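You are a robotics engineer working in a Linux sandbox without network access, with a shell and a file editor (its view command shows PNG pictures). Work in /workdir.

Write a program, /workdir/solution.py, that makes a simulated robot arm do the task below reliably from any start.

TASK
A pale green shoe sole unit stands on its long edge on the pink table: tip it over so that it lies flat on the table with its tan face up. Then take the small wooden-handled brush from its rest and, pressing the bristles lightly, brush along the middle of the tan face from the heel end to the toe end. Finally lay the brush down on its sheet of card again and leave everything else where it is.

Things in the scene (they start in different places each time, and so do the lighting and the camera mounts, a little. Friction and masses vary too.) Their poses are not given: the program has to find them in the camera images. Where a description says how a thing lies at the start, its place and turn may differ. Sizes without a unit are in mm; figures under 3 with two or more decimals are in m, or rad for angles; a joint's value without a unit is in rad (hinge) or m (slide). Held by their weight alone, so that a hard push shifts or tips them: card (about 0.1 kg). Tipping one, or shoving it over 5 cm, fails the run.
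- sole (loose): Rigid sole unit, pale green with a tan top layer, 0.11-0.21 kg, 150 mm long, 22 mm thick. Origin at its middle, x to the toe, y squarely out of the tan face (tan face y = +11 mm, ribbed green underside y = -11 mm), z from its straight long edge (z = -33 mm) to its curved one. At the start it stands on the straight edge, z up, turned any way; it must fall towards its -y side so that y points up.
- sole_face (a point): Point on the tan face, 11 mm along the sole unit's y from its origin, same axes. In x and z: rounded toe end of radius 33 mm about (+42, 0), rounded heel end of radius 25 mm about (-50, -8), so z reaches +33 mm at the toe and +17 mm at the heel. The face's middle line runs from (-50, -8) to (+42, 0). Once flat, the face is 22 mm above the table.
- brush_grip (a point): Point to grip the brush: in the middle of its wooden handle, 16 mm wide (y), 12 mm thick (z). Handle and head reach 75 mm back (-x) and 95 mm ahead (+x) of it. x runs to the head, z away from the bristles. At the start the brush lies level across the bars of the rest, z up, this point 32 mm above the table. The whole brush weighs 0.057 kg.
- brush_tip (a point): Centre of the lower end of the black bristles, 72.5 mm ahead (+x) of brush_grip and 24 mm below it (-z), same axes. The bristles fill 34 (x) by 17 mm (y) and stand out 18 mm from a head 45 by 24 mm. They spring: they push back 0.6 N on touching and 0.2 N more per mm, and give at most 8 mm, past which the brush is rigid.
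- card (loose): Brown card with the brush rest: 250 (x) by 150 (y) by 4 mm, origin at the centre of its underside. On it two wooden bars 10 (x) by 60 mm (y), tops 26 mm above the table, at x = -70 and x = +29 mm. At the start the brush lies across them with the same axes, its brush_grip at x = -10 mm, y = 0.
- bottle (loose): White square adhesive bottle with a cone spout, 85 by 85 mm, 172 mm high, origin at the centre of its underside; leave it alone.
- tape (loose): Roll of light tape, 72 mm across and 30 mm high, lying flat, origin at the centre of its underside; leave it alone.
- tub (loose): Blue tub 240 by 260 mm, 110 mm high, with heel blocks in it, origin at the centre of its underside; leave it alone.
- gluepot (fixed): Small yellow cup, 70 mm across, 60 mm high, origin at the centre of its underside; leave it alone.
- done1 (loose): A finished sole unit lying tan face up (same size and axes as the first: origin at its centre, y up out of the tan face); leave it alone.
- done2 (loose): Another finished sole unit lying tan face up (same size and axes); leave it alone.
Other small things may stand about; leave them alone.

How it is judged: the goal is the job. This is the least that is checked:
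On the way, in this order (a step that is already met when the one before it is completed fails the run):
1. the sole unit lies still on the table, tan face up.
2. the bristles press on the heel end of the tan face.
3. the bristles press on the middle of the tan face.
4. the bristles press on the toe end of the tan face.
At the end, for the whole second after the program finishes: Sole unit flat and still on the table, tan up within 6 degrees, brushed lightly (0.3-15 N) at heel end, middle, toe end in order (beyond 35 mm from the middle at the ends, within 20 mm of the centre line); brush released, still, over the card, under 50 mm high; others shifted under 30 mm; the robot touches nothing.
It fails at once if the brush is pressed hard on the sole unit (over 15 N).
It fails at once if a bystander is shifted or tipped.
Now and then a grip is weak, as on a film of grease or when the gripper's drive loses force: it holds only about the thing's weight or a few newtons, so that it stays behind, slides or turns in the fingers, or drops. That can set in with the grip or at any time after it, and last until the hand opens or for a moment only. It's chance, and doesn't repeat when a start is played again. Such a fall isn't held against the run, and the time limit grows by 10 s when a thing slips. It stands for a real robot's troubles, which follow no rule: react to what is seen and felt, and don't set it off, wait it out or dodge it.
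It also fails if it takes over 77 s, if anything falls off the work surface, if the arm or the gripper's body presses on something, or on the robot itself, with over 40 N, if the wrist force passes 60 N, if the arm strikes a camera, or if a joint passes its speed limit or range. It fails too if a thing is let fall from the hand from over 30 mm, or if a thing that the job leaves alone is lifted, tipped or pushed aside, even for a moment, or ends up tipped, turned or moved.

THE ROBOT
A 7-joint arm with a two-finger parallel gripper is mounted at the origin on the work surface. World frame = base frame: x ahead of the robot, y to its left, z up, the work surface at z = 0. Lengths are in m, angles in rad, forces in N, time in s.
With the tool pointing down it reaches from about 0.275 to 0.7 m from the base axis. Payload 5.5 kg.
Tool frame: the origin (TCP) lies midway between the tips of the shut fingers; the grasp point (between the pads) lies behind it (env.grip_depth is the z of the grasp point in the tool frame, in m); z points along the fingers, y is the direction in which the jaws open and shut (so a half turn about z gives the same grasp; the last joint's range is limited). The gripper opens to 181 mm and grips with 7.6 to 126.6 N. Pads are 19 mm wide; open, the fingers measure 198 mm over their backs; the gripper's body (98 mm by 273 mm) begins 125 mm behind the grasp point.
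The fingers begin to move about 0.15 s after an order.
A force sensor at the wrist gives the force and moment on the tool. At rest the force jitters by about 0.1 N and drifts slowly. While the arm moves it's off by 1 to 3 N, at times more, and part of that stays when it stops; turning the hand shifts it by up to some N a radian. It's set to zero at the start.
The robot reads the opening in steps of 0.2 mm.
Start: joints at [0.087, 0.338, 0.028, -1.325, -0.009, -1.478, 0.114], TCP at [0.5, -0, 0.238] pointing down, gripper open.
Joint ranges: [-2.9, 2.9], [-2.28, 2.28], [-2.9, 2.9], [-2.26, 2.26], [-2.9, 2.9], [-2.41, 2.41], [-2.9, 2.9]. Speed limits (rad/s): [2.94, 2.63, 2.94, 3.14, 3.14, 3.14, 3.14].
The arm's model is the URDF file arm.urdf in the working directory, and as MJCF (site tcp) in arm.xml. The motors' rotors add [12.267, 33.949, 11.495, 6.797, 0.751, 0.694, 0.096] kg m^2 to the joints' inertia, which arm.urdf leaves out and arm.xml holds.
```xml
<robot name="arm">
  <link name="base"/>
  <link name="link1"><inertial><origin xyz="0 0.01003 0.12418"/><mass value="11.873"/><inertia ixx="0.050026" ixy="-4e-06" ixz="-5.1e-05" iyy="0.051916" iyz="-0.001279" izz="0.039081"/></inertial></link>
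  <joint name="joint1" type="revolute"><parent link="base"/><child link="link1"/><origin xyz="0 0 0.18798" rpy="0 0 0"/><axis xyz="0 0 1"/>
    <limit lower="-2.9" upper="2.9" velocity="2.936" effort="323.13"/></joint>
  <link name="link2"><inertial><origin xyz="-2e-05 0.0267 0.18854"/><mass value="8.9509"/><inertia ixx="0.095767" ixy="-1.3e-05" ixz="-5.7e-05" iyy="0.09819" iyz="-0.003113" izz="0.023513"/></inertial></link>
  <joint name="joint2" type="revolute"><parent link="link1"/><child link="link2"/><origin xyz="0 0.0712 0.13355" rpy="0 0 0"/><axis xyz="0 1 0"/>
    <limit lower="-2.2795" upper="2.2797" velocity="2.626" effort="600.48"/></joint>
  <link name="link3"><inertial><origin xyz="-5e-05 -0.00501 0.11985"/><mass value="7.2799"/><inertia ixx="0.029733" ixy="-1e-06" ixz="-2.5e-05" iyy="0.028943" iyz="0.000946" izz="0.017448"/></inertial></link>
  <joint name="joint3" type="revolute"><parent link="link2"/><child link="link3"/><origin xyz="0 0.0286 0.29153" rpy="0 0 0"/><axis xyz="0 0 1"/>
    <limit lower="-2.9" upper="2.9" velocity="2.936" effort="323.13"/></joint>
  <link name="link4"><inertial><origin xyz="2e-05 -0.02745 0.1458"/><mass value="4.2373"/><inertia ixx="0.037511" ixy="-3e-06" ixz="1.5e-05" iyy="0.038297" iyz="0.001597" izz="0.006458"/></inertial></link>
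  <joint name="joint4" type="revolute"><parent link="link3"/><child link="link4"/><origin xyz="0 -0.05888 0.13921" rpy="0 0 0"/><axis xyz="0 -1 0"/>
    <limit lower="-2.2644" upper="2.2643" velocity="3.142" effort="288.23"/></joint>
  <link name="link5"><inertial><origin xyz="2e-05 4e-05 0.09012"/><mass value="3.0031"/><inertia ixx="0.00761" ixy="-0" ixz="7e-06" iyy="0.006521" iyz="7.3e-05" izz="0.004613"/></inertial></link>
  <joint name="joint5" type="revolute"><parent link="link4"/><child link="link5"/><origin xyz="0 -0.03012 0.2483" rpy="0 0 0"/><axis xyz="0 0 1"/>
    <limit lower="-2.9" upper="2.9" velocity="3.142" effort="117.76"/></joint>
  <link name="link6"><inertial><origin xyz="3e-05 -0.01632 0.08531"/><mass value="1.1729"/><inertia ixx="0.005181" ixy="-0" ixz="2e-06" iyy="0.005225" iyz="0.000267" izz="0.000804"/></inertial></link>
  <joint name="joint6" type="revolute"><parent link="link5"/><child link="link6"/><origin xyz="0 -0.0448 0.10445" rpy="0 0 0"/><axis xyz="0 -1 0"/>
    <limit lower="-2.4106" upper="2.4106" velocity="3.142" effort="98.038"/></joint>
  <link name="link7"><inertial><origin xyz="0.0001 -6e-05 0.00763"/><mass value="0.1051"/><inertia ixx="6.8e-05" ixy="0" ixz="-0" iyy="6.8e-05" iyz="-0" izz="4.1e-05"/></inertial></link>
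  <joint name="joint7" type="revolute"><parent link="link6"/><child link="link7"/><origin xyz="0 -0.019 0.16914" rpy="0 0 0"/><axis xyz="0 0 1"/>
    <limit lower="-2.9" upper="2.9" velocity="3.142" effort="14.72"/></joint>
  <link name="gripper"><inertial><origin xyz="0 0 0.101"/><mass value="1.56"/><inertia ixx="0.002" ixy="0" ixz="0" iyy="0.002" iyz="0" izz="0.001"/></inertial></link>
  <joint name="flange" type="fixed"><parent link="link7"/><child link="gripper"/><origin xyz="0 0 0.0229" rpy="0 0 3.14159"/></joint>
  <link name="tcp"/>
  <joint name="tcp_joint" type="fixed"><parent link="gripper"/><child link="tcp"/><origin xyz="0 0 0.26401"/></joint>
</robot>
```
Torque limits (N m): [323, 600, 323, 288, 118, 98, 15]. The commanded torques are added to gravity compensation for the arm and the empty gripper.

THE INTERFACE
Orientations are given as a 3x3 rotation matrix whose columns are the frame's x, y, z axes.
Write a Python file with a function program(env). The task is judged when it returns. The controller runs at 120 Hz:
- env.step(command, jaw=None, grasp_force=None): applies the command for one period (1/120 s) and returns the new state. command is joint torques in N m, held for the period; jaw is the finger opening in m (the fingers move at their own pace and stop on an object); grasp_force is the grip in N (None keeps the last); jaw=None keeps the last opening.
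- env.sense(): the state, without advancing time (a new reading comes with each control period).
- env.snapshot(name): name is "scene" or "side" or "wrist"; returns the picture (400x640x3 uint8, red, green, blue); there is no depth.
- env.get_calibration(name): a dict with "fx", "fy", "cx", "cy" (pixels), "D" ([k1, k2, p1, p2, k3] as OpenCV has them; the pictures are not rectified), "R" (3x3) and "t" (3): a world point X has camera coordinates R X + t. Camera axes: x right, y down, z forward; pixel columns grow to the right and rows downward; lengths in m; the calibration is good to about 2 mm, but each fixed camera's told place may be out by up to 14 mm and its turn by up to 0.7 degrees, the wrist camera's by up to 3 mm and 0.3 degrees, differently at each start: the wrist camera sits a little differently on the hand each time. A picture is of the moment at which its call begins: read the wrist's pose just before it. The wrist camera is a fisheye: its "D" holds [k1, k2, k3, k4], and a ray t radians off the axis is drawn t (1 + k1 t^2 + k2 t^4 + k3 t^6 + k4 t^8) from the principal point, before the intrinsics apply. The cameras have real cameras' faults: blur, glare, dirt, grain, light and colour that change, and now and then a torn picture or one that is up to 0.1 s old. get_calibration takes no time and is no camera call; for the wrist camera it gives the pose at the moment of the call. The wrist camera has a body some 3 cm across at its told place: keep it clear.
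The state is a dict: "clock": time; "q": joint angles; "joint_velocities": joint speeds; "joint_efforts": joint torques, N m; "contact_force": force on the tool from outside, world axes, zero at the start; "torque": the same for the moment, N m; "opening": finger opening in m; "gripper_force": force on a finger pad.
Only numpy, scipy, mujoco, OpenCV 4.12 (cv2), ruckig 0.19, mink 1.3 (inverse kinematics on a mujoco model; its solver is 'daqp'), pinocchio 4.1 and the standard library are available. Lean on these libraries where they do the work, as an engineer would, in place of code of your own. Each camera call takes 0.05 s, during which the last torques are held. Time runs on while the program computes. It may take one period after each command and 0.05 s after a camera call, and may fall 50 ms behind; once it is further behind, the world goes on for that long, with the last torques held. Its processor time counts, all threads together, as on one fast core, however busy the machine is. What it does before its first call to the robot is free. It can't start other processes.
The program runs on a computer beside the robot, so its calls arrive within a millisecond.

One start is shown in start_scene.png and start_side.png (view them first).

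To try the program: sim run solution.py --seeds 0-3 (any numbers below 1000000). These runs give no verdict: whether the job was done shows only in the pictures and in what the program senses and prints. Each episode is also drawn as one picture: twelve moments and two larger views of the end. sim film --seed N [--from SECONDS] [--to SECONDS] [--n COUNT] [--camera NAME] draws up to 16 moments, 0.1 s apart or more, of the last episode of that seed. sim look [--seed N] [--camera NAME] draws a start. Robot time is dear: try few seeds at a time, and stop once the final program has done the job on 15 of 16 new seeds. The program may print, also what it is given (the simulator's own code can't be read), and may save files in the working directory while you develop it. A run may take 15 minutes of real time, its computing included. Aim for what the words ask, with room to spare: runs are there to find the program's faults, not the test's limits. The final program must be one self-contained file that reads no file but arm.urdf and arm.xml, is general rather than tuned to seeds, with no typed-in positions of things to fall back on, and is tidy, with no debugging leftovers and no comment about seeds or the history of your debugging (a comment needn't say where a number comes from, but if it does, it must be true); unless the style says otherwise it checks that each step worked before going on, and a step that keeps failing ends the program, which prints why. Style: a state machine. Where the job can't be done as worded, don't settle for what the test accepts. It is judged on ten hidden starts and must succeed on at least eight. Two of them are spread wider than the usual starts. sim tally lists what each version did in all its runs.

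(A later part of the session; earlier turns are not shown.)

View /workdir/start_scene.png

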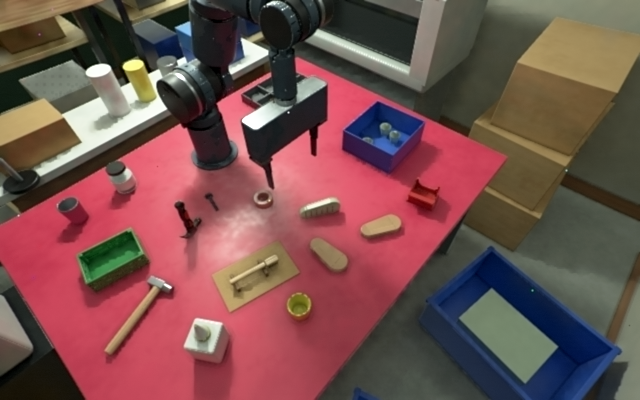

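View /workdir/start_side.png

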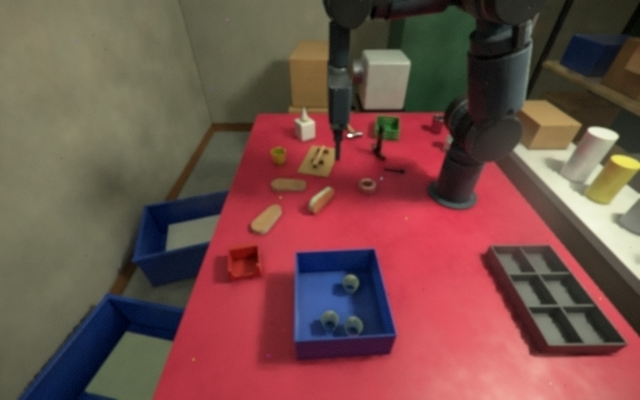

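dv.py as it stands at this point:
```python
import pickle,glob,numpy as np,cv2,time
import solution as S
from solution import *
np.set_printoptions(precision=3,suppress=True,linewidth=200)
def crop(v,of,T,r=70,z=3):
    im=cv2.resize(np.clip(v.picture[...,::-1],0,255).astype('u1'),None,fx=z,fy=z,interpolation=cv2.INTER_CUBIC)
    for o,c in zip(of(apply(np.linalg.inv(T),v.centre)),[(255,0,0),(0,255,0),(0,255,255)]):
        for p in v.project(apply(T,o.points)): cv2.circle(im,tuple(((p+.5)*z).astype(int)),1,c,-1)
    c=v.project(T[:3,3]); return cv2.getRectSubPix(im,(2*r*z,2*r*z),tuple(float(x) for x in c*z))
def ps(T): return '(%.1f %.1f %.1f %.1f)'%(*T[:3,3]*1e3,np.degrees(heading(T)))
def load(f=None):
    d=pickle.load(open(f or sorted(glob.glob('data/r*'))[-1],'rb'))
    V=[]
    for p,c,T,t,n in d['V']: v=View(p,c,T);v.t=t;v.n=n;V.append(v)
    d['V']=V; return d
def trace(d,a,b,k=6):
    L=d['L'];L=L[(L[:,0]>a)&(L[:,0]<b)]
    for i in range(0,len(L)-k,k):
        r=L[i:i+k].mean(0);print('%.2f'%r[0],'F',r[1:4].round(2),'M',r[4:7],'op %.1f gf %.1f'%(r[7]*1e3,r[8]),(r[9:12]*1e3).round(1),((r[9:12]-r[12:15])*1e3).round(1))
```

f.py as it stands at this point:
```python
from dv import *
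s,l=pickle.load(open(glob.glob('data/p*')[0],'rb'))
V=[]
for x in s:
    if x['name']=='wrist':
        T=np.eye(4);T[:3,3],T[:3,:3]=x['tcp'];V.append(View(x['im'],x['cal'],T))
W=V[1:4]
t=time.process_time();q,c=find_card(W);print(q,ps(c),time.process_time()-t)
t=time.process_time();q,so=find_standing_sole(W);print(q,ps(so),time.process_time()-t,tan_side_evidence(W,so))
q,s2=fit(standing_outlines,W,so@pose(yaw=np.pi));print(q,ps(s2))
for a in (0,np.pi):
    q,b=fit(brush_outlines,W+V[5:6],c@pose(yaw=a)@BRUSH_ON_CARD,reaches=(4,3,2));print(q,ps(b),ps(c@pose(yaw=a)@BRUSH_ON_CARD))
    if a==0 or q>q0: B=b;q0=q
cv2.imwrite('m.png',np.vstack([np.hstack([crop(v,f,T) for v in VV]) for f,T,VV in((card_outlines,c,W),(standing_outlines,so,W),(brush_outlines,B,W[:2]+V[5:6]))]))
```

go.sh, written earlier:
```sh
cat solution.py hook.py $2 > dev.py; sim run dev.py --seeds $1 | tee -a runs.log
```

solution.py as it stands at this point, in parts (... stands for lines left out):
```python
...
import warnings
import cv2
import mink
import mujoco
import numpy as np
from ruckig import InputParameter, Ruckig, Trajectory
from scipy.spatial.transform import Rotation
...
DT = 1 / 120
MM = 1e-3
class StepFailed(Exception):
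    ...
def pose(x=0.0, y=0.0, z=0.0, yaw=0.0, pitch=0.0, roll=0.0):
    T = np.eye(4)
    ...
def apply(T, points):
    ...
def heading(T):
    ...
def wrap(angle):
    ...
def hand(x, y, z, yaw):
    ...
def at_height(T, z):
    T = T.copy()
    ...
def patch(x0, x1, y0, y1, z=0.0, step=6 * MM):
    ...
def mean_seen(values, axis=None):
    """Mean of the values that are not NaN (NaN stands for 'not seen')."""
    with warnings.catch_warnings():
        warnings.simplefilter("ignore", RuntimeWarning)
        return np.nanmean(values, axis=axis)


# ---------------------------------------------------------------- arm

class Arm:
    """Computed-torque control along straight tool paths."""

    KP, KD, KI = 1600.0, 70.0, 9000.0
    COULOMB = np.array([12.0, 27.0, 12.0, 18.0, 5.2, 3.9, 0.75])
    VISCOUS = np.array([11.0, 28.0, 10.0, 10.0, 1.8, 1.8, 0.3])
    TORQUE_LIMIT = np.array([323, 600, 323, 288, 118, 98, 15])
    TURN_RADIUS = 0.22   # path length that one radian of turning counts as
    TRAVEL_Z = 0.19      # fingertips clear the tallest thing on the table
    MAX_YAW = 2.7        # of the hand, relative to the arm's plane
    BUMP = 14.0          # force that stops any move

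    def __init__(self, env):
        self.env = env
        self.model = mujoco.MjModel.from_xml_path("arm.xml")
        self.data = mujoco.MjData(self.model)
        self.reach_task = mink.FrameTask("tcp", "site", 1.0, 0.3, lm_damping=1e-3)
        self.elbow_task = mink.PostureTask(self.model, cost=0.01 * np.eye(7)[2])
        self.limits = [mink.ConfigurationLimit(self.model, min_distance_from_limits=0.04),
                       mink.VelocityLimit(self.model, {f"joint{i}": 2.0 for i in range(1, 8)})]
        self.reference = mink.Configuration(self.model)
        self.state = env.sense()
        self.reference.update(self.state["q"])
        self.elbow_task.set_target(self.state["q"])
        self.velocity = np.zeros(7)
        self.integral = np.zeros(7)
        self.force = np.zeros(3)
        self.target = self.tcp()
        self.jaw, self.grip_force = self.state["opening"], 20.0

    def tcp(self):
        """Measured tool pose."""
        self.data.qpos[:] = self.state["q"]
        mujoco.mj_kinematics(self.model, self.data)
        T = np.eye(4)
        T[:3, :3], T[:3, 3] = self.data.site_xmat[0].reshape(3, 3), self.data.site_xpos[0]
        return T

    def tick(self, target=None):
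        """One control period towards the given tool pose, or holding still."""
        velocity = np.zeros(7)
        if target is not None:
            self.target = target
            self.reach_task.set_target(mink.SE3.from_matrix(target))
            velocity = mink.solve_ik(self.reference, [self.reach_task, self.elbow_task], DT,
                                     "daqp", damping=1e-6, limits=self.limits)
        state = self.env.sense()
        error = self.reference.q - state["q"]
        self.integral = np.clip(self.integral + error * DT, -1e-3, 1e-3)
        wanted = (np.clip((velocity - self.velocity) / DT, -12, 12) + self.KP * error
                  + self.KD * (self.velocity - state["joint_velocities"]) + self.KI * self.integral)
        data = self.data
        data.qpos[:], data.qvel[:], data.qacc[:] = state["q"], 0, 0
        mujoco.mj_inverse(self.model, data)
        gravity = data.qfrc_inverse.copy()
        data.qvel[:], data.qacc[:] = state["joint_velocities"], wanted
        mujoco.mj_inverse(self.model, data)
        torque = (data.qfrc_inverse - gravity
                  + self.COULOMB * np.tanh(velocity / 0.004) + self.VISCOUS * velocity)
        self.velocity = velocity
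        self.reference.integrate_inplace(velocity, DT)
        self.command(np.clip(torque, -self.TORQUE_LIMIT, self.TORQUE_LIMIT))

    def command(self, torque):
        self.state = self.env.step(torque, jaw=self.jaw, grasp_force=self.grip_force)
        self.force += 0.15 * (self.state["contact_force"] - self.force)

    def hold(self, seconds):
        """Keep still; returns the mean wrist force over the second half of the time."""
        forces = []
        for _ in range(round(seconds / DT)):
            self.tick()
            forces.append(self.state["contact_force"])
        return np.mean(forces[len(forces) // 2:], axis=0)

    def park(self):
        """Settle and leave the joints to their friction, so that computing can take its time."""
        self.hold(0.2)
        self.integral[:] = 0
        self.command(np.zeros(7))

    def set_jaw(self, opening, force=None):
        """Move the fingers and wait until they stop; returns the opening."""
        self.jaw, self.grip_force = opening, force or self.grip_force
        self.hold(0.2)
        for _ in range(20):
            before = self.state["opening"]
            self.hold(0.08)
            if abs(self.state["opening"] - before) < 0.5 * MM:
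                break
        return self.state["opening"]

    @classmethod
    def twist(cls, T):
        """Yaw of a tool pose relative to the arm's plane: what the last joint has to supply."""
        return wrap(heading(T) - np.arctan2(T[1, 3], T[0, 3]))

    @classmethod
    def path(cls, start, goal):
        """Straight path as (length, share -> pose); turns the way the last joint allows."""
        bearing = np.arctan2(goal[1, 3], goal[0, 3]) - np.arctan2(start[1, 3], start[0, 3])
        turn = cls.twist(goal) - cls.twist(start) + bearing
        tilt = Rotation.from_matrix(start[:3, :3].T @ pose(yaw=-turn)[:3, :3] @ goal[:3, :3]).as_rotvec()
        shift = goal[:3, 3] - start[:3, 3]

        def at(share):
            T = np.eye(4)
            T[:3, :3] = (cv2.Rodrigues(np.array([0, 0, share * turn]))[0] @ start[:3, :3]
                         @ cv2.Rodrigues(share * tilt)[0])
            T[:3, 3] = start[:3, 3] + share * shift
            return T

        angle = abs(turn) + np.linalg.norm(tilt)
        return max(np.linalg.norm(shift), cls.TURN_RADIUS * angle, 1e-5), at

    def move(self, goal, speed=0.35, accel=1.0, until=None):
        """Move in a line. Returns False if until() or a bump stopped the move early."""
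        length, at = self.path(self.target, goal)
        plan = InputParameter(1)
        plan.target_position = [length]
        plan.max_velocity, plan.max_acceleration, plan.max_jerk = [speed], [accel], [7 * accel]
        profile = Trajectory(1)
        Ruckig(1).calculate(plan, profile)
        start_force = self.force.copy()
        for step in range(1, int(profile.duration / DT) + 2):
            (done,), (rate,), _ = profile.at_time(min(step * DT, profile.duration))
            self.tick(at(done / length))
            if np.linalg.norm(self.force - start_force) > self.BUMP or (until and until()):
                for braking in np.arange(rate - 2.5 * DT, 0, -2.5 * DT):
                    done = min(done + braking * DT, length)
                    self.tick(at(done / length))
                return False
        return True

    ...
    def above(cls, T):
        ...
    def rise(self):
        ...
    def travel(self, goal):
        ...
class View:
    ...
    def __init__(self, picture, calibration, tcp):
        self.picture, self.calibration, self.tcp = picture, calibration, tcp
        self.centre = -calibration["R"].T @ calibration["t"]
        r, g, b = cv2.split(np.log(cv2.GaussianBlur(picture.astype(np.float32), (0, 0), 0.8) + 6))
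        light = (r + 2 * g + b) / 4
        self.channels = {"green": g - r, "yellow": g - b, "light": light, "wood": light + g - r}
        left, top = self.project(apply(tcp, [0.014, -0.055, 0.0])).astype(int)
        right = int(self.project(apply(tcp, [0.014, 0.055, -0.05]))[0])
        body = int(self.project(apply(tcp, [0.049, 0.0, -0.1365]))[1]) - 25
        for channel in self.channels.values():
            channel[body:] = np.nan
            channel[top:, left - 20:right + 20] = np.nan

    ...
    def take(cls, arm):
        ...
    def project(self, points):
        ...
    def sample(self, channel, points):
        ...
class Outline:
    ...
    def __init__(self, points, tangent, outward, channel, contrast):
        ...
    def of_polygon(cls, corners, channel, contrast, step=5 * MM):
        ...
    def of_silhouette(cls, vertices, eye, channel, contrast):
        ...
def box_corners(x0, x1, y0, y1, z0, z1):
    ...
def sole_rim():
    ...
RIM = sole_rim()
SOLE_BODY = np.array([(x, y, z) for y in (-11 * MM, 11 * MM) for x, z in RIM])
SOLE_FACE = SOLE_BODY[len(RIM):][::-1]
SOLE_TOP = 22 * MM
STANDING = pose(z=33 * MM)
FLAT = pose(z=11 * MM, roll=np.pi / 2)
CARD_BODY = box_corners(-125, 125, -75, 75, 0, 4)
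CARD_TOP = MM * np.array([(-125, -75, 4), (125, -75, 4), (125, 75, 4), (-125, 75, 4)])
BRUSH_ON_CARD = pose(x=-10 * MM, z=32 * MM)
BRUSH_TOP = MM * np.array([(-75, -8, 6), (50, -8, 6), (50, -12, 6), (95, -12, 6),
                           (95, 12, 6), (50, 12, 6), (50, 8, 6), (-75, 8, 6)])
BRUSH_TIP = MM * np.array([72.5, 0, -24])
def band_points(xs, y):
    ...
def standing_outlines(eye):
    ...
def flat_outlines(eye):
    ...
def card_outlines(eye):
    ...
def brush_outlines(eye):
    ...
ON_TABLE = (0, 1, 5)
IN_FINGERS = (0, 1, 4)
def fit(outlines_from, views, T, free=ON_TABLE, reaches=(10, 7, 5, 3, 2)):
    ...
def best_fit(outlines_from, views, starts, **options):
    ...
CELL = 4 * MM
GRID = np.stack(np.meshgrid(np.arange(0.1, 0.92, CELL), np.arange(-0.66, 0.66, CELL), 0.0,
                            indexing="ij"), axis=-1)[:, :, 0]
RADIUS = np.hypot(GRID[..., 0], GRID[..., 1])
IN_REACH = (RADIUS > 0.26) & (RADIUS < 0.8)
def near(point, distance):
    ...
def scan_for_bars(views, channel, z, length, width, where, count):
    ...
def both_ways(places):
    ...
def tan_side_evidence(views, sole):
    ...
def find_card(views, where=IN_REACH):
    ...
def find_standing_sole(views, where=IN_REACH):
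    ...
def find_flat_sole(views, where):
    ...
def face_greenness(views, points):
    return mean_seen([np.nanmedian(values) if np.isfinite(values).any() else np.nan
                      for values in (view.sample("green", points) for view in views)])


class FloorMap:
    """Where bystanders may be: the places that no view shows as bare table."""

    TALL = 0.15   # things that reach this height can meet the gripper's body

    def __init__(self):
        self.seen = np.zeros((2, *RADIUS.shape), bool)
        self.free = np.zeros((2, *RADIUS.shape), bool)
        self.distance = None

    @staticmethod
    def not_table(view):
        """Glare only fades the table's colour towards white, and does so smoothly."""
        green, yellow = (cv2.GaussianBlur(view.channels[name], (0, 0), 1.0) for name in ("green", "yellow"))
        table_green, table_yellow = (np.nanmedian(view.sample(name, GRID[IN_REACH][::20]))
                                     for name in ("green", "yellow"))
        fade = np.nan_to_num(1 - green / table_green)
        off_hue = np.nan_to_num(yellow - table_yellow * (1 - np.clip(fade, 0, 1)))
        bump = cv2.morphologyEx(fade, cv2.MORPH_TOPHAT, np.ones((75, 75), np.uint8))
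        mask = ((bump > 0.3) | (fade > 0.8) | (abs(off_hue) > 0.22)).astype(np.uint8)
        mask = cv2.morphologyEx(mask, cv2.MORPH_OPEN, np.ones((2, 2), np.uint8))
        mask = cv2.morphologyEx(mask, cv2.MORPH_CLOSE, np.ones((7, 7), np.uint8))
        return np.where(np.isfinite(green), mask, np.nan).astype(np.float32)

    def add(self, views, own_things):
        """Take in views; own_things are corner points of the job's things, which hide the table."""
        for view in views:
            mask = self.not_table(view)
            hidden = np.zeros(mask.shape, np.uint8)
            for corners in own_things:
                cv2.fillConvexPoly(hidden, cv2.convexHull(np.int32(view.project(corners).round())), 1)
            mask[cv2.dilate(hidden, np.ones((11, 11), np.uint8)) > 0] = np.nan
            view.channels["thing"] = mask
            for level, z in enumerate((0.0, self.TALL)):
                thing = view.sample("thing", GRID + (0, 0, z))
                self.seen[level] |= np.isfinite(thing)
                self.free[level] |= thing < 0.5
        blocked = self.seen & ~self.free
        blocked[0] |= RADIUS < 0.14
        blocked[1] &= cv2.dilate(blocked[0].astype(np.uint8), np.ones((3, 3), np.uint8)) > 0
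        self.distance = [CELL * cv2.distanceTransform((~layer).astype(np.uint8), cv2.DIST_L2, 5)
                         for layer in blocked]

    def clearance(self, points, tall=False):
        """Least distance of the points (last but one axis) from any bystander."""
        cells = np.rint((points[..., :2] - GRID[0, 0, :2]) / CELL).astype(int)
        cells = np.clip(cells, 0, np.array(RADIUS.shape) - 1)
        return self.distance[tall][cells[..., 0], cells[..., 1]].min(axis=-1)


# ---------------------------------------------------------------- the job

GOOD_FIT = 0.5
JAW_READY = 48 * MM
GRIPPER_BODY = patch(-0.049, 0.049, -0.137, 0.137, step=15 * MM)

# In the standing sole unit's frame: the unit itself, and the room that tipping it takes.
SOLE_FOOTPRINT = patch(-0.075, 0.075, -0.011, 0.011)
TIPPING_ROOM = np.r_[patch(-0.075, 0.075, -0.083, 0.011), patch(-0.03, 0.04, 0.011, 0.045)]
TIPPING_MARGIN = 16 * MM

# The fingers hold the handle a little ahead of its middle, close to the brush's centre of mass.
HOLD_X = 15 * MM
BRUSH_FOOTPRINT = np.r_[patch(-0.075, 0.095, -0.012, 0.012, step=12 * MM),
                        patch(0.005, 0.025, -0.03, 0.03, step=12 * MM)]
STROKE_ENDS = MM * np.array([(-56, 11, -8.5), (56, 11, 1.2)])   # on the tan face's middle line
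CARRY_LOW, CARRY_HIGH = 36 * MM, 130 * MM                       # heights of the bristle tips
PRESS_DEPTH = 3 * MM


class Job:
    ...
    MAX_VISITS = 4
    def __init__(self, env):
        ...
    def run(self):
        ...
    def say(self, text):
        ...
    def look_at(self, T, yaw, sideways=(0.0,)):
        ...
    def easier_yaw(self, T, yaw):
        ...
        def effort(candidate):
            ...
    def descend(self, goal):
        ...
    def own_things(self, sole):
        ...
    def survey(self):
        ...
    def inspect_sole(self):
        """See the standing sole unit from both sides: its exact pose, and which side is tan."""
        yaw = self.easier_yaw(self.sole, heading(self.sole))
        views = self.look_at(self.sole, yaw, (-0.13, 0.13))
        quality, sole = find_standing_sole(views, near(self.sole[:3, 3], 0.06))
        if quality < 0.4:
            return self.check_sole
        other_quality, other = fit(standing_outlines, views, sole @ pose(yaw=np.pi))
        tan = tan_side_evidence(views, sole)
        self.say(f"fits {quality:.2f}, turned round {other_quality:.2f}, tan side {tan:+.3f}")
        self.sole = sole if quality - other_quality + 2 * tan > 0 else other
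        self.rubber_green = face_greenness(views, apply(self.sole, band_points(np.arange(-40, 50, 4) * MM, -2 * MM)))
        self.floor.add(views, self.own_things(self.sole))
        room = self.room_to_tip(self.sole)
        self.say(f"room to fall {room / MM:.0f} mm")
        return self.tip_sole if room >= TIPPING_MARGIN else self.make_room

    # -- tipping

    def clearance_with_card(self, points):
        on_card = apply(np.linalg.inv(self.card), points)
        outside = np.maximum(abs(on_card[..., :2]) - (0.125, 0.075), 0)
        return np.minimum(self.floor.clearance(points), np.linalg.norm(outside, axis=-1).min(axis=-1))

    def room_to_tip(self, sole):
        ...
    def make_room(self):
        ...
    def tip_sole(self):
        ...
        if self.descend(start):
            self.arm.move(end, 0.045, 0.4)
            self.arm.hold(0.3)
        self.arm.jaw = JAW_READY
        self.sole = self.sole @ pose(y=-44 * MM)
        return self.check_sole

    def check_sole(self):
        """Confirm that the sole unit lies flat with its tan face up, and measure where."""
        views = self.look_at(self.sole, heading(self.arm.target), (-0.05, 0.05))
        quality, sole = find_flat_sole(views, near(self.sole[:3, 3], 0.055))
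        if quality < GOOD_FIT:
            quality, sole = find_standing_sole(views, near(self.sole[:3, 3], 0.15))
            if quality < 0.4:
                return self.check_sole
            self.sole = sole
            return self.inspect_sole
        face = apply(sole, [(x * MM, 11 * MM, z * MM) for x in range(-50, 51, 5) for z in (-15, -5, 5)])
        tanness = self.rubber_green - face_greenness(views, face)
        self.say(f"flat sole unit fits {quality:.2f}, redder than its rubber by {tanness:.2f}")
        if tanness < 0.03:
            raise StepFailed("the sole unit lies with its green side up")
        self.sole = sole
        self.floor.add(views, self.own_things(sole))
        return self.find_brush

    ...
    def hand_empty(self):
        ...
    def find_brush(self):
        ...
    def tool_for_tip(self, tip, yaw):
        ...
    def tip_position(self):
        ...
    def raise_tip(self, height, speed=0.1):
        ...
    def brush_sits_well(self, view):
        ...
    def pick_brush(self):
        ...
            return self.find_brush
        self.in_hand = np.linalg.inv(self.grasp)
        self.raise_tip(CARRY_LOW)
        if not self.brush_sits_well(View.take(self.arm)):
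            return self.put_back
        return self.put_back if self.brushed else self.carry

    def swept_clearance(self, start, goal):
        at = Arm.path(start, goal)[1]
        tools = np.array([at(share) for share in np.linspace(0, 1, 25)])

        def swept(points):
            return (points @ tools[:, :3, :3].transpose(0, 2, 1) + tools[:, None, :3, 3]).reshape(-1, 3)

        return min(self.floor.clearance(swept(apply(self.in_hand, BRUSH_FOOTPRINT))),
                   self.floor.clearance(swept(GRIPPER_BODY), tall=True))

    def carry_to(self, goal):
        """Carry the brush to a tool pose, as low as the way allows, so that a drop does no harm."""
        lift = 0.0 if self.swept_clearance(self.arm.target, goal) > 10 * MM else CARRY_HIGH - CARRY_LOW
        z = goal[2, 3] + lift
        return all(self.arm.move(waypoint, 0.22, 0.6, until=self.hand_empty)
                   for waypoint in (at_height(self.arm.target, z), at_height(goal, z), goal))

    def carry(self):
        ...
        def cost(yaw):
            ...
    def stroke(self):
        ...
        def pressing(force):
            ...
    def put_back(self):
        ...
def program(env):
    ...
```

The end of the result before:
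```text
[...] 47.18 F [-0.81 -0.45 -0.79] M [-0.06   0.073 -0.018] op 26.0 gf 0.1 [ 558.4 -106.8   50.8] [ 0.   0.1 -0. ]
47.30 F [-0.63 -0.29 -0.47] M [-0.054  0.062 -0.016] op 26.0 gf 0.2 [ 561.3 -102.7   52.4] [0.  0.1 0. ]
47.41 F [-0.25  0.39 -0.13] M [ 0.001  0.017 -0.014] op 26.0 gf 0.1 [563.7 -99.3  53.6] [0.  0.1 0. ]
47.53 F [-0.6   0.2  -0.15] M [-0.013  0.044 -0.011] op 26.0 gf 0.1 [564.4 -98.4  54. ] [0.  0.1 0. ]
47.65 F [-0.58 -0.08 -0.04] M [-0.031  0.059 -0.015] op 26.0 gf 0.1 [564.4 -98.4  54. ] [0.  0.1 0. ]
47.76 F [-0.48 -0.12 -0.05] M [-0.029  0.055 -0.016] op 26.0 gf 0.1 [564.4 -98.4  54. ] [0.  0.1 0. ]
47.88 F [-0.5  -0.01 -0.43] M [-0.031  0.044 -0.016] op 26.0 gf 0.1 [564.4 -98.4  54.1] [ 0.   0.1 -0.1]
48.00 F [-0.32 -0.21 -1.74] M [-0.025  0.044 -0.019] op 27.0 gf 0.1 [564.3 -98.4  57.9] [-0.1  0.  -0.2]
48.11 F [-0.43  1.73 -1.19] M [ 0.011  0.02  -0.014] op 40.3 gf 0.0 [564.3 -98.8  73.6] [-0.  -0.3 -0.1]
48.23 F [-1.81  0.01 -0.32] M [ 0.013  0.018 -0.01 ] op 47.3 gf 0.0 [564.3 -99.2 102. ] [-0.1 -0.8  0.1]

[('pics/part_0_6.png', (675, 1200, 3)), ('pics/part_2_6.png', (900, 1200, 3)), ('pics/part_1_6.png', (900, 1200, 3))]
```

```bash
cd /workdir; python3 -c "
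import cv2,numpy as np
r=[]
for f,(x,y) in (('pics/part_1_6.png',(195,250)),('pics/part_2_6.png',(300,160))):
  a=cv2.imread(f); r.append(np.hstack([cv2.resize(a[j*450+y-50:j*450+y+50,i*600+x-50:i*600+x+50],None,fx=4,fy=4,interpolation=2) for j in (0,1) for i in (0,1)]))
cv2.imwrite('m.png',np.vstack(r))"
```

View /workdir/m.png

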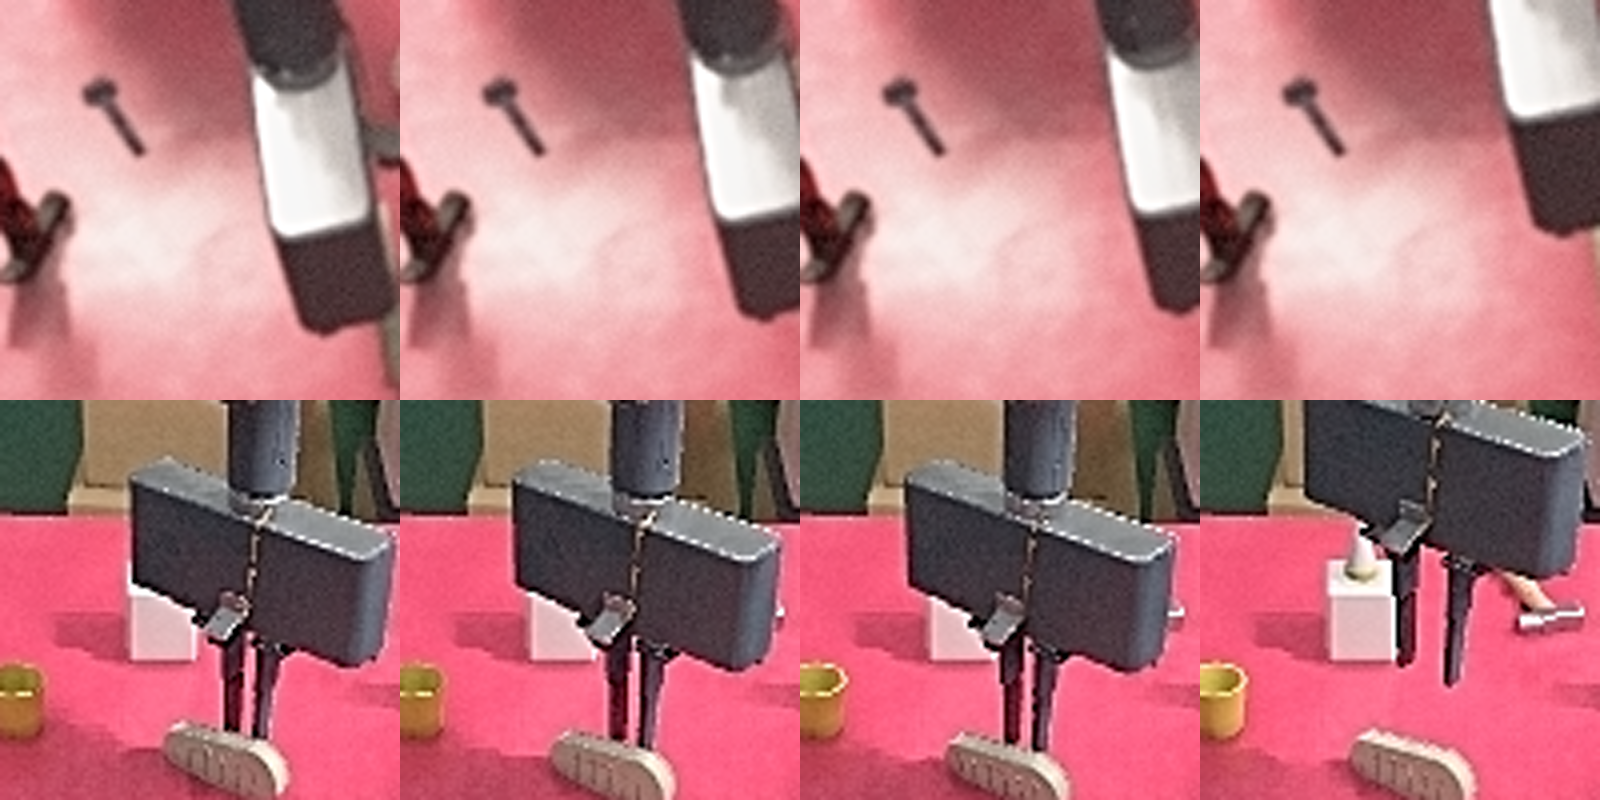

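```bash
cd /workdir; cat > tipsim.py <<'E'
import mujoco,numpy as np
from solution import SOLE_BODY
def run(mu,muf,z0,z1,L,v,cone='elliptic',imp=10,err=0,acc=1.0,verbose=False,x=0.01):
    xml=f'''<mujoco><option timestep="0.001" cone="{cone}" impratio="{imp}" integrator="implicitfast"/><default><geom solref="0.005 1"/></default><asset><mesh name="s" vertex="{' '.join(map(str,SOLE_BODY.ravel()))}"/></asset>
<worldbody><geom type="plane" size="1 1 1" friction="{mu}"/>
<body pos="0 0 .033"><freejoint/><geom type="mesh" mesh="s" mass=".16" friction="{mu}"/></body>
<body pos="{x} {0.034+err} {z0}" gravcomp="1"><joint type="slide" axis="0 1 0" armature="1000"/><joint type="slide" axis="0 0 1" armature="1000"/>
<geom type="box" size=".004 .0105 .04" pos=".017 0 .04" friction="{muf}"/><geom type="box" size=".004 .0105 .04" pos="-.017 0 .04" friction="{muf}"/></body></worldbody></mujoco>'''
    m=mujoco.MjModel.from_xml_string(xml);d=mujoco.MjData(m);s=0;u=0
    for k in range(2500):
        u=min(u+acc*.001,v,np.sqrt(2*acc*max(L-s,0)));s+=u*.001
        d.qvel[6:8]=(-u,u*(z1-z0)/L);mujoco.mj_step(m,d)
        lean=np.degrees(np.arcsin(np.clip(d.xmat[1][7],-1,1)))
        if verbose and k%100==0: print(k,round(s*1e3),round(lean,1),(d.qpos[:3]*1e3).round(1))
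    return '%3d/%3d'%(lean,-d.qpos[1]*1e3)
if __name__=='__main__':
  run(.25,1,.04,.054,.046,.045,verbose=True)
  for name,a in dict(orig=(.04,.054,.046,.045),steep=(.036,.062,.046,.045),high=(.05,.056,.05,.045),f15=(.047,.055,.046,.15),f20=(.047,.055,.05,.2)).items():
    for muf in (.6,1,1.5): print(name,muf,[run(mu,muf,*a) for mu in (.12,.16,.2,.25,.3,.4,.6,1)])
E
python3 tipsim.py
```

```text
0 0 0.0 [-0. -0. 33.]
100 4 -0.0 [ 0. -0. 33.]
200 8 -0.0 [ 0.  -0.1 33. ]
300 13 -0.0 [ 0.  -0.1 33. ]
400 17 2.7 [ 0.  -4.  33.5]
500 22 7.1 [ 0.  -7.6 34.1]
600 26 12.5 [  0.  -10.8  34.6]
700 31 17.7 [  0.  -14.   34.8]
800 35 22.7 [  0.  -17.   34.7]
900 40 34.5 [  0.  -24.2  33.4]
1000 44 88.5 [  0.2 -45.2  11.3]
1100 46 90.0 [  0.5 -47.7  11. ]
1200 46 90.0 [  0.5 -47.7  11. ]
1300 46 90.0 [  0.5 -47.7  11. ]
1400 46 90.0 [  0.5 -47.7  11. ]
1500 46 90.0 [  0.5 -47.7  11. ]
1600 46 90.0 [  0.5 -47.7  11. ]
1700 46 90.0 [  0.5 -47.7  11. ]
1800 46 90.0 [  0.5 -47.7  11. ]
1900 46 90.0 [  0.5 -47.7  11. ]
2000 46 90.0 [  0.5 -47.7  11. ]
2100 46 90.0 [  0.5 -47.7  11. ]
2200 46 90.0 [  0.5 -47.6  11. ]
2300 46 90.0 [  0.5 -47.6  11. ]
2400 46 90.0 [  0.5 -47.6  11. ]
orig 0.6 ['  0/ 35', '  0/ 33', ' 18/ 27', ' 89/ 46', ' 89/ 45', ' 89/ 45', ' 89/ 44', ' 89/ 44']
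orig 1 ['  0/ 33', '  0/ 35', ' 89/ 47', ' 89/ 47', ' 89/ 46', ' 89/ 45', ' 89/ 44', ' 89/ 44']
orig 1.5 ['  0/ 33', '  0/ 33', ' 89/ 46', ' 89/ 47', ' 89/ 47', ' 89/ 45', ' 89/ 44', ' 89/ 44']
steep 0.6 ['  0/ 34', '  0/ 33', ' 89/ 43', ' 89/ 44', ' 89/ 45', ' 89/ 45', ' 89/ 44', ' 89/ 44']
steep 1 ['  0/ 34', '  0/ 33', ' 89/ 42', ' 89/ 44', ' 89/ 45', ' 89/ 45', ' 89/ 44', ' 89/ 44']
steep 1.5 ['  0/ 34', ' 89/ 45', ' 89/ 42', ' 89/ 44', ' 89/ 45', ' 89/ 45', ' 89/ 44', ' 89/ 44']
high 0.6 ['  0/ 37', '  0/ 37', '  0/ 38', ' 89/ 44', ' 89/ 45', ' 89/ 45', ' 89/ 44', ' 89/ 44']
high 1 ['  0/ 39', '  0/ 37', '  0/ 37', ' 89/ 45', ' 89/ 45', ' 89/ 45', ' 89/ 44', ' 89/ 44']
high 1.5 ['  0/ 37', '  0/ 37', '  0/ 38', ' 16/ 31', ' 89/ 47', ' 89/ 45', ' 89/ 44', ' 89/ 44']
f15 0.6 ['  0/ 33', ' 11/ 29', ' 89/ 45', ' 89/ 45', ' 89/ 45', ' 89/ 45', ' 89/ 44', ' 89/ 45']
f15 1 ['  0/ 36', '  0/ 33', ' 89/ 54', ' 89/ 48', ' 89/ 45', ' 89/ 45', ' 89/ 44', ' 89/ 45']
f15 1.5 ['  0/ 36', '  0/ 35', ' 13/ 29', ' 89/ 57', ' 89/ 50', ' 89/ 45', ' 89/ 45', ' 89/ 45']
f20 0.6 ['  0/ 47', ' 89/ 53', ' 89/ 47', ' 89/ 46', ' 89/ 46', ' 89/ 45', ' 89/ 45', ' 89/ 45']
f20 1 ['  0/ 37', '  0/ 42', ' 89/ 55', ' 89/ 48', ' 89/ 46', ' 89/ 45', ' 89/ 45', ' 89/ 45']
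f20 1.5 ['  0/ 44', '  0/ 37', ' 16/ 31', ' 89/ 55', ' 89/ 51', ' 89/ 45', ' 89/ 45', ' 89/ 45']
```

```bash
cd /workdir; cat > tipsim2.py <<'E'
import mujoco,numpy as np
from solution import SOLE_BODY
def run(mu,muf,th,gap,v,h=.042,x=.012):
    th=np.radians(th)
    xml=f'''<mujoco><option timestep="0.001" cone="elliptic" impratio="10" integrator="implicitfast"/><default><geom solref="0.005 1"/></default><asset><mesh name="s" vertex="{' '.join(map(str,SOLE_BODY.ravel()))}"/></asset>
<worldbody><geom type="plane" size="1 1 1" friction="{mu}"/><frame pos="0 -.011 .001" euler="{np.degrees(th)} 0 0">
<body pos="0 .011 .033"><freejoint/><geom type="mesh" mesh="s" mass=".16" friction="{mu}"/></body>
<body pos="{x} 0.022 {h}" gravcomp="1"><joint type="slide" axis="0 1 0" armature="1000"/><joint type="slide" axis="0 0 1" armature="1000"/><geom type="box" size=".0095 .004 .05" pos="0 .004 .05" friction="{muf}"/></body>
<body pos="{x} 0.0 {h}" gravcomp="1"><joint type="slide" axis="0 -1 0" armature="1000"/><joint type="slide" axis="0 0 1" armature="1000"/><geom type="box" size=".0095 .004 .05" pos="0 -.004 .05" friction="{muf}"/></body>
</frame></worldbody></mujoco>'''
    m=mujoco.MjModel.from_xml_string(xml);d=mujoco.MjData(m);s=0;u=0;L=.05
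    for k in range(2500):
        o=.11*(d.qpos[7]<(gap-.022)/2)
        if k>400: u=min(u+.0006,v,np.sqrt(1.2*max(L-s,0)));s+=u*.001
        d.qvel[6:10]=(o,u,o,u);mujoco.mj_step(m,d)
    return '%3d/%3d/%3d'%(np.degrees(np.arcsin(np.clip(d.xmat[1][7],-1,1))),-d.qpos[1]*1e3,np.degrees(np.arctan2(d.xmat[1][3],d.xmat[1][0])))
for th in (24,28):
 for gap in (.03,.04,.05):
  for muf in (.6,1.2): print(th,gap,muf,[run(mu,muf,th,gap,.1) for mu in (.08,.12,.2,.3,.6,1)])
E
python3 tipsim2.py
cat > f.py <<'E'
from dv import *
d=load();V=d['V']
ims=[]
for v in V[:3]+V[3:6]:
    m=FloorMap.not_table(v); im=v.picture[...,::-1].copy(); im[m==1]=im[m==1]//2+np.uint8([0,127,0]); im[np.isnan(m)]//=3; ims.append(im[:290])
cv2.imwrite('m.png',np.vstack([np.hstack(ims[i:i+2]) for i in (0,2,4)]+[cv2.resize(cv2.cvtColor(np.hstack([np.where(f[::-1,::-1]==0,0,128+np.clip(f[::-1,::-1]*1000,0,127)).astype('u1') for f in d['floor']]),8),(1280,400))]))
E
python3 f.py
```

View /workdir/m.png

```text
24 0.03 0.6 [' 89/ 25/  3', ' 89/ 34/  2', ' 89/ 41/  1', ' 89/ 45/  0', ' 89/ 45/  0', ' 89/ 45/  0']
24 0.03 1.2 [' 89/ 28/  2', ' 89/ 35/  1', ' 89/ 42/  1', ' 89/ 45/  0', ' 89/ 45/  0', ' 89/ 45/  0']
24 0.04 0.6 [' 89/ -4/  7', ' 89/ 23/  5', ' 89/ 40/  1', ' 89/ 44/  0', ' 89/ 45/  0', ' 89/ 45/  0']
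24 0.04 1.2 [' 89/ 16/  6', ' 89/ 29/  2', ' 89/ 41/  1', ' 89/ 45/  0', ' 89/ 45/  0', ' 89/ 45/  0']
24 0.05 0.6 [' 89/  1/ 10', ' 89/  3/  8', ' 89/ 33/  3', ' 89/ 43/  1', ' 89/ 44/  0', ' 89/ 45/  0']
24 0.05 1.2 [' 89/  5/  7', ' 89/ 21/  6', ' 89/ 37/  2', ' 89/ 44/  1', ' 89/ 45/  0', ' 89/ 45/  0']
28 0.03 0.6 [' 89/ -6/  7', ' 89/ 27/  3', ' 89/ 40/  1', ' 89/ 44/  0', ' 89/ 45/  0', ' 89/ 45/  0']
28 0.03 1.2 [' 89/ 21/  3', ' 89/ 31/  1', ' 89/ 41/  1', ' 89/ 45/  0', ' 89/ 45/  0', ' 89/ 45/  0']
28 0.04 0.6 [' 89/ -2/  8', ' 89/  3/  6', ' 89/ 36/  2', ' 89/ 44/  1', ' 89/ 45/  0', ' 89/ 45/  0']
28 0.04 1.2 [' 89/ 13/  6', ' 89/ 24/  4', ' 89/ 39/  1', ' 89/ 45/  0', ' 89/ 45/  0', ' 89/ 45/  0']
28 0.05 0.6 [' 89/  3/  8', ' 89/  6/  7', ' 89/ 28/  5', ' 89/ 42/  1', ' 89/ 45/  0', ' 89/ 45/  0']
28 0.05 1.2 [' 89/ 11/  7', ' 89/ 22/  5', ' 89/ 34/  2', ' 89/ 44/  1', ' 89/ 45/  0', ' 89/ 45/  0']
```

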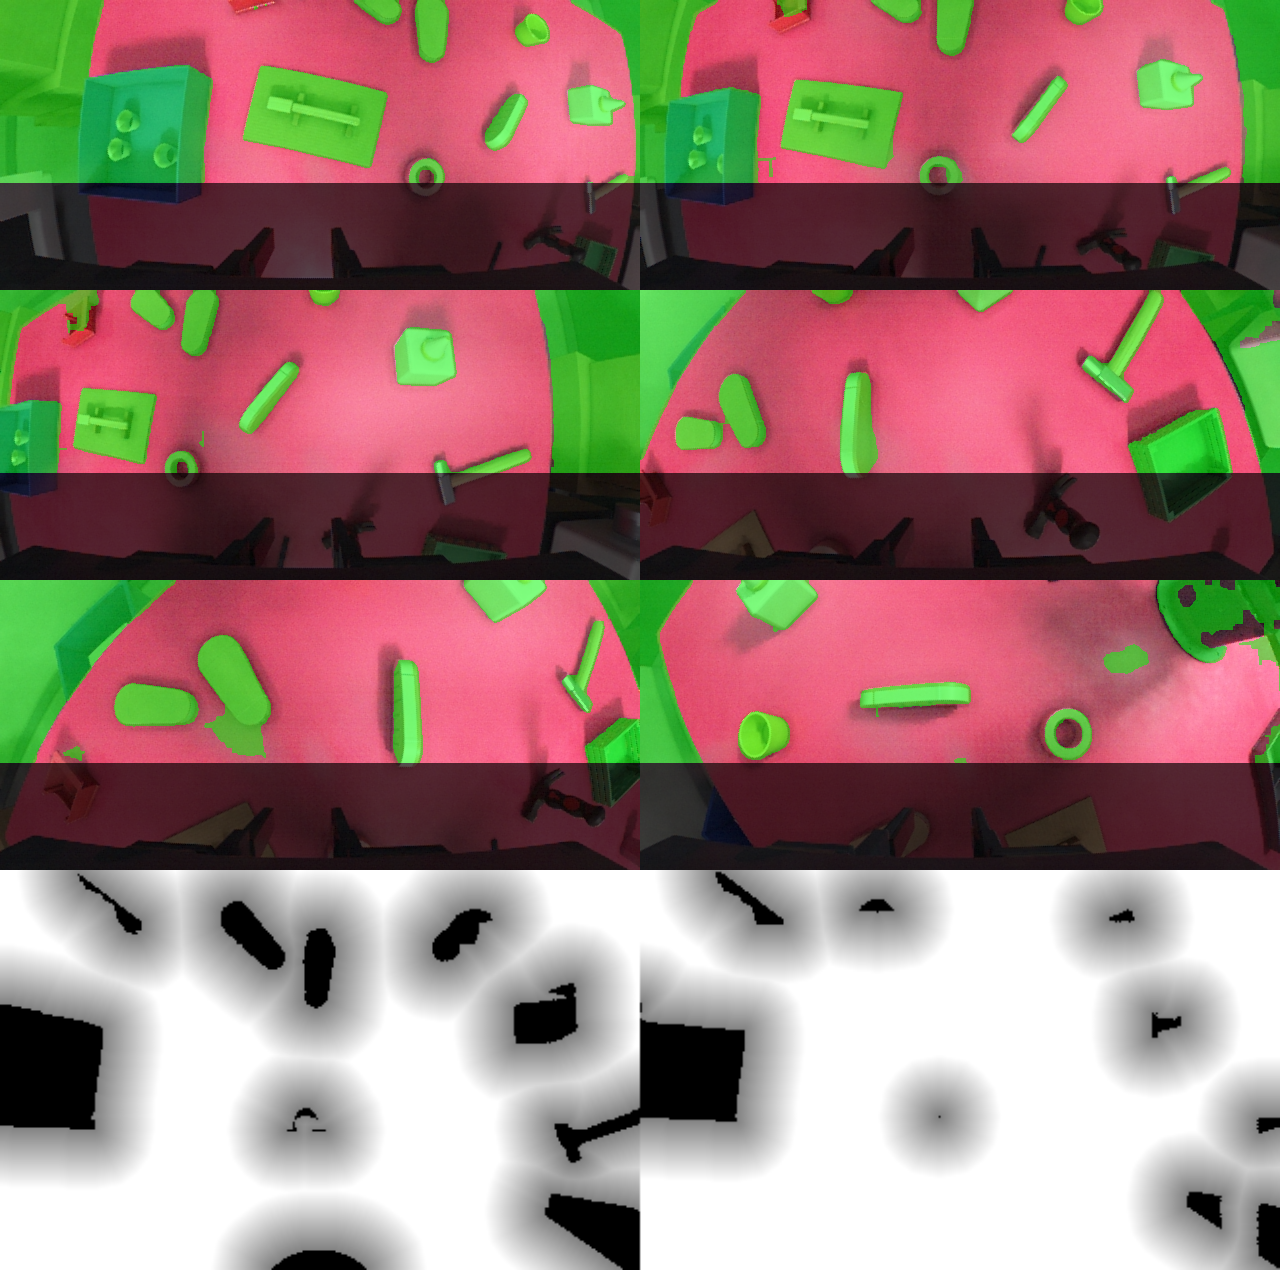

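```bash
cd /workdir; python3 - <<'E'
s=open('solution.py').read()
def rep(a,b):
    global s
    assert a in s,a
    s=s.replace(a,b)
def between(a,b,new):
    global s
    i=s.index(a);j=s.index(b,i); s=s[:i]+new+s[j:]
between("        left, top = self.project","    @classmethod\n    def take",'''        # Blank out the gripper's body and the fingers.
        column, row = self.project(tcp[:3, 3]).astype(int)
        fingers = np.int32([(-45, -18), (55, -18), (115, 16), (-80, 16)]) + (column, row)
        for channel in self.channels.values():
            channel[row + 15:] = np.nan
            cv2.fillConvexPoly(channel, fingers, np.nan)

''')
between("    TALL = 0.15","    @staticmethod",'''    LEVELS = (0.0, 0.025, 0.055, 0.10, 0.15)   # heights at which the views are compared
    LOW, MIDDLE, TALL = range(3)               # anything; as high as the tub; higher than the tub

    def __init__(self):
        self.seen = np.zeros((len(self.LEVELS), *RADIUS.shape), bool)
        self.free = np.zeros_like(self.seen)
        self.distance = None

''')
rep('''        return np.where(np.isfinite(green), mask, np.nan).astype(np.float32)
''','''        for contour in cv2.findContours(1 - mask, cv2.RETR_LIST, cv2.CHAIN_APPROX_SIMPLE)[0]:
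            if cv2.contourArea(contour) < 900:
                cv2.drawContours(mask, [contour], 0, 1, cv2.FILLED)
        return np.where(np.isfinite(green), mask, np.nan).astype(np.float32)
''')
between('''            view.channels["thing"] = mask''',"\n\n# ---------------------------------------------------------------- the job",'''            blue = view.channels["green"] - view.channels["yellow"] > 0.25
            view.channels["thing"], view.channels["tall"] = mask, mask * ~blue
            for level, z in enumerate(self.LEVELS):
                thing = view.sample("tall" if z > 0.11 else "thing", GRID + (0, 0, z))
                self.seen[level] |= np.isfinite(thing)
                self.free[level] |= thing < 0.5
        blocked = self.seen & ~self.free
        low = blocked[:3].any(axis=0) | (RADIUS < 0.14)
        self.distance = [CELL * cv2.distanceTransform(np.uint8(~layer), cv2.DIST_L2, 5)
                         for layer in (low, low & blocked[3], low & blocked[4])]

    def clearances(self, points, kind=LOW):
        """Horizontal distance of each point from the nearest bystander of that kind."""
        cells = np.rint((points[:, :2] - GRID[0, 0, :2]) / CELL).astype(int)
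        cells = np.clip(cells, 0, np.array(RADIUS.shape) - 1)
        return self.distance[kind][cells[:, 0], cells[:, 1]]

    def body_clearance(self, points):
        """Least distance of points on the gripper's body from what reaches up to them."""
        return min(self.clearances(points[points[:, 2] < top], kind).min(initial=1.0)
                   for kind, top in ((self.MIDDLE, 0.125), (self.TALL, 0.19)))
''')
between("GOOD_FIT = 0.5","# The fingers hold the handle",'''GOOD_FIT = 0.5
JAW_READY = 42 * MM
GRIPPER_BODY = np.r_[patch(-0.049, 0.049, -0.137, 0.137, -0.1365, 15 * MM),   # underside, tool frame
                     patch(-0.08, -0.05, -0.02, 0.02, -0.1365, 15 * MM)]

# In the standing sole unit's frame. It balances on its lower edge at a lean of about 20 degrees.
SOLE_FOOTPRINT = np.r_[patch(-0.075, 0.075, -0.011, 0.011, step=10 * MM), patch(0, 0.02, -0.02, 0.02)]
LANDING = patch(-0.075, 0.075, -0.08, 0.03, step=10 * MM)
PINCH = MM * np.array([12, 0, 9])
LEAN = pose(y=-11 * MM, z=-33 * MM) @ pose(roll=np.radians(26)) @ pose(y=11 * MM, z=33 * MM)
WITHDRAW = pose(z=-45 * MM)   # tool frame

''')
rep('''        room = self.room_to_tip(self.sole)
        self.say(f"room to fall {room / MM:.0f} mm")
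        return self.tip_sole if room >= TIPPING_MARGIN else self.make_room
''','''        return self.tip_sole
''')
between("    def clearance_with_card","    def check_sole",'''    def clearances_with_card(self, points):
        outside = np.maximum(abs(apply(np.linalg.inv(self.card), points)[:, :2]) - (0.125, 0.075), 0)
        return np.minimum(self.floor.clearances(points), np.linalg.norm(outside, axis=1))

    def place_to_tip(self, tool):
        """The nearest tool pose, with the sole unit held, where it can fall and the hand can lean."""
        sole_in_tool = np.linalg.inv(tool) @ self.sole
        lean = sole_in_tool @ LEAN @ np.linalg.inv(sole_in_tool)
        footprint, landing = apply(sole_in_tool, SOLE_FOOTPRINT), apply(sole_in_tool, LANDING)
        body = np.r_[GRIPPER_BODY, apply(lean, GRIPPER_BODY)]

        def shortfall(clearances, margin):
            return np.maximum(margin - clearances, 0)

        shifts = np.linspace(-0.15, 0.15, 13)
        moves = sorted((np.hypot(dx, dy) + 0.06 * abs(turn), dx, dy, turn) for dx in shifts for dy in shifts
                       for turn in np.radians(range(-90, 91, 30)))
        best_cost, best = np.inf, None
        for cost, dx, dy, turn in moves:
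            if cost > best_cost:
                break
            goal = hand(tool[0, 3] + dx, tool[1, 3] + dy, tool[2, 3], heading(tool) + turn)
            if not (0.4 < np.hypot(*goal[:2, 3]) < 0.65 and abs(Arm.twist(goal) - Arm.twist(tool)) < np.pi
                    and Arm.reaches(goal @ lean) and Arm.reaches(goal @ lean @ WITHDRAW)):
                continue
            cost += 30 * (shortfall(self.clearances_with_card(apply(goal, landing)).min(), 28 * MM)
                          + shortfall(self.floor.body_clearance(apply(goal, body)), 30 * MM))
            if cost < best_cost:
                on_the_way = self.clearances_with_card(Arm.sweep(tool, goal, footprint))
                cost += 300 * shortfall(on_the_way, 14 * MM).mean() + 20 * shortfall(on_the_way.min(), 8 * MM)
            if cost < best_cost:
                best_cost, best = cost, goal
        if best is None:
            raise StepFailed("the sole unit is out of reach")
        self.say(f"tipping it {np.linalg.norm((best - tool)[:2, 3]) / MM:.0f} mm away, turned by "
                 f"{np.degrees(wrap(heading(best) - heading(tool))):.0f} deg, cost {best_cost:.2f}")
        return best

    def tip_sole(self):
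        """Pinch the sole unit's top, lean it past its balance about its lower edge, and let go.

        A plain push would only slide it when the table is slippery.
        """
        arm, pinch = self.arm, apply(self.sole, PINCH)
        tool = hand(*pinch, self.easier_yaw(self.sole, heading(self.sole)))
        sole_in_tool = np.linalg.inv(tool) @ self.sole
        upright = self.place_to_tip(tool)
        leaning = upright @ sole_in_tool @ LEAN @ np.linalg.inv(sole_in_tool)
        lift = pose(z=2.5 * MM)
        held = self.descend(tool) and abs(arm.set_jaw(0.0, 25.0) - 22 * MM) < 4 * MM
        if (held and arm.move(lift @ tool, 0.05)
                and arm.move(lift @ upright, 0.13, 0.4, until=self.hand_empty)
                and arm.move(lift @ leaning, 0.1, 0.25, until=self.hand_empty)):
            arm.move(pose(z=MM) @ leaning, 0.02)
            arm.set_jaw(30 * MM)
            arm.move(arm.target @ WITHDRAW, 0.1, 0.6)
            self.sole = upright @ sole_in_tool @ pose(y=-42 * MM)
            arm.jaw = JAW_READY
        else:
            self.sole = arm.target @ sole_in_tool if held else self.sole
            arm.set_jaw(JAW_READY)
        return self.check_sole

''')
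between("    def swept_clearance","    def carry_to",'''    def swept_clearance(self, start, goal):
        """Least distance from bystanders while the held brush moves between two tool poses."""
        brush = Arm.sweep(start, goal, apply(self.in_hand, BRUSH_FOOTPRINT))
        return min(self.floor.clearances(brush).min(),
                   self.floor.body_clearance(Arm.sweep(start, goal, GRIPPER_BODY)))

''')
rep('''    def move(self, goal,''','''    @classmethod
    def sweep(cls, start, goal, points):
        """World positions that points of the tool frame pass through on a path."""
        at = cls.path(start, goal)[1]
        return np.concatenate([apply(at(share), points) for share in np.linspace(0, 1, 20)])

    @classmethod
    def reaches(cls, T):
        """Whether a tool pose keeps the elbow and the last joint well within their range."""
        wrist = apply(T, [0, 0, -0.456]) - (0, 0, 0.3215)   # seen from the shoulder
        return (np.hypot(*wrist[:2]) > 0.37 and 0.4 < np.linalg.norm(wrist) < 0.74
                and abs(cls.twist(T)) < cls.MAX_YAW - 0.4)

    def move(self, goal,''')
open('solution.py','w').write(s)
E
cat > f2.py <<'E'
from dv import *
d=load();V=d['V'];sole=[s[2] for s in d['S'] if 'room' in s[1]][0]
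face = np.array([(x, 0, z) for x in range(-40, 50, 4) for z in (-18, -10, -2)]) * MM
for view in V[:5]:
    eye = apply(np.linalg.inv(sole), view.centre);sl=eye[1]/eye[2]
    print(round(sl,2),[(c,round(float(mean_seen(view.sample(c, apply(sole, face + (0, np.sign(sl) * 11 * MM, 0))))),2),round(float(mean_seen(view.sample(c, apply(sole, band_points(face[:, 0], 0.0))))),2)) for c in('yellow','green')])
E
python3 f2.py; sh go.sh 6
```

```text
-0.47 [('yellow', 0.02, 0.06), ('green', -0.31, 0.02)]
-0.11 [('yellow', -0.07, 0.08), ('green', -0.52, 0.03)]
0.24 [('yellow', 0.04, 0.08), ('green', -0.6, 0.03)]
0.37 [('yellow', 0.04, 0.08), ('green', -0.51, 0.0)]
-0.28 [('yellow', -0.05, 0.06), ('green', -0.49, 0.03)]
seed 6: ran (17.45 s, 1.38 s of it while the program computed)
  peaks (forces smoothed over 0.04 s; joint_speed as a share of its limit): {'wrist_N': 1.84, 'joint_speed': 0.43}
  printed:
    data/r22008077.pkl
      0.0 s  survey
      5.3 s  card fits 0.77, standing sole unit 0.78
      5.3 s  inspect_sole
      8.9 s  check_sole
     11.2 s  check_sole
     12.7 s  check_sole
     14.3 s  check_sole
     15.9 s  giving up: check_sole was tried 4 times without success
seed 6 drawn, picture: /workdir/pics/film_3_6.png
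1 run
```

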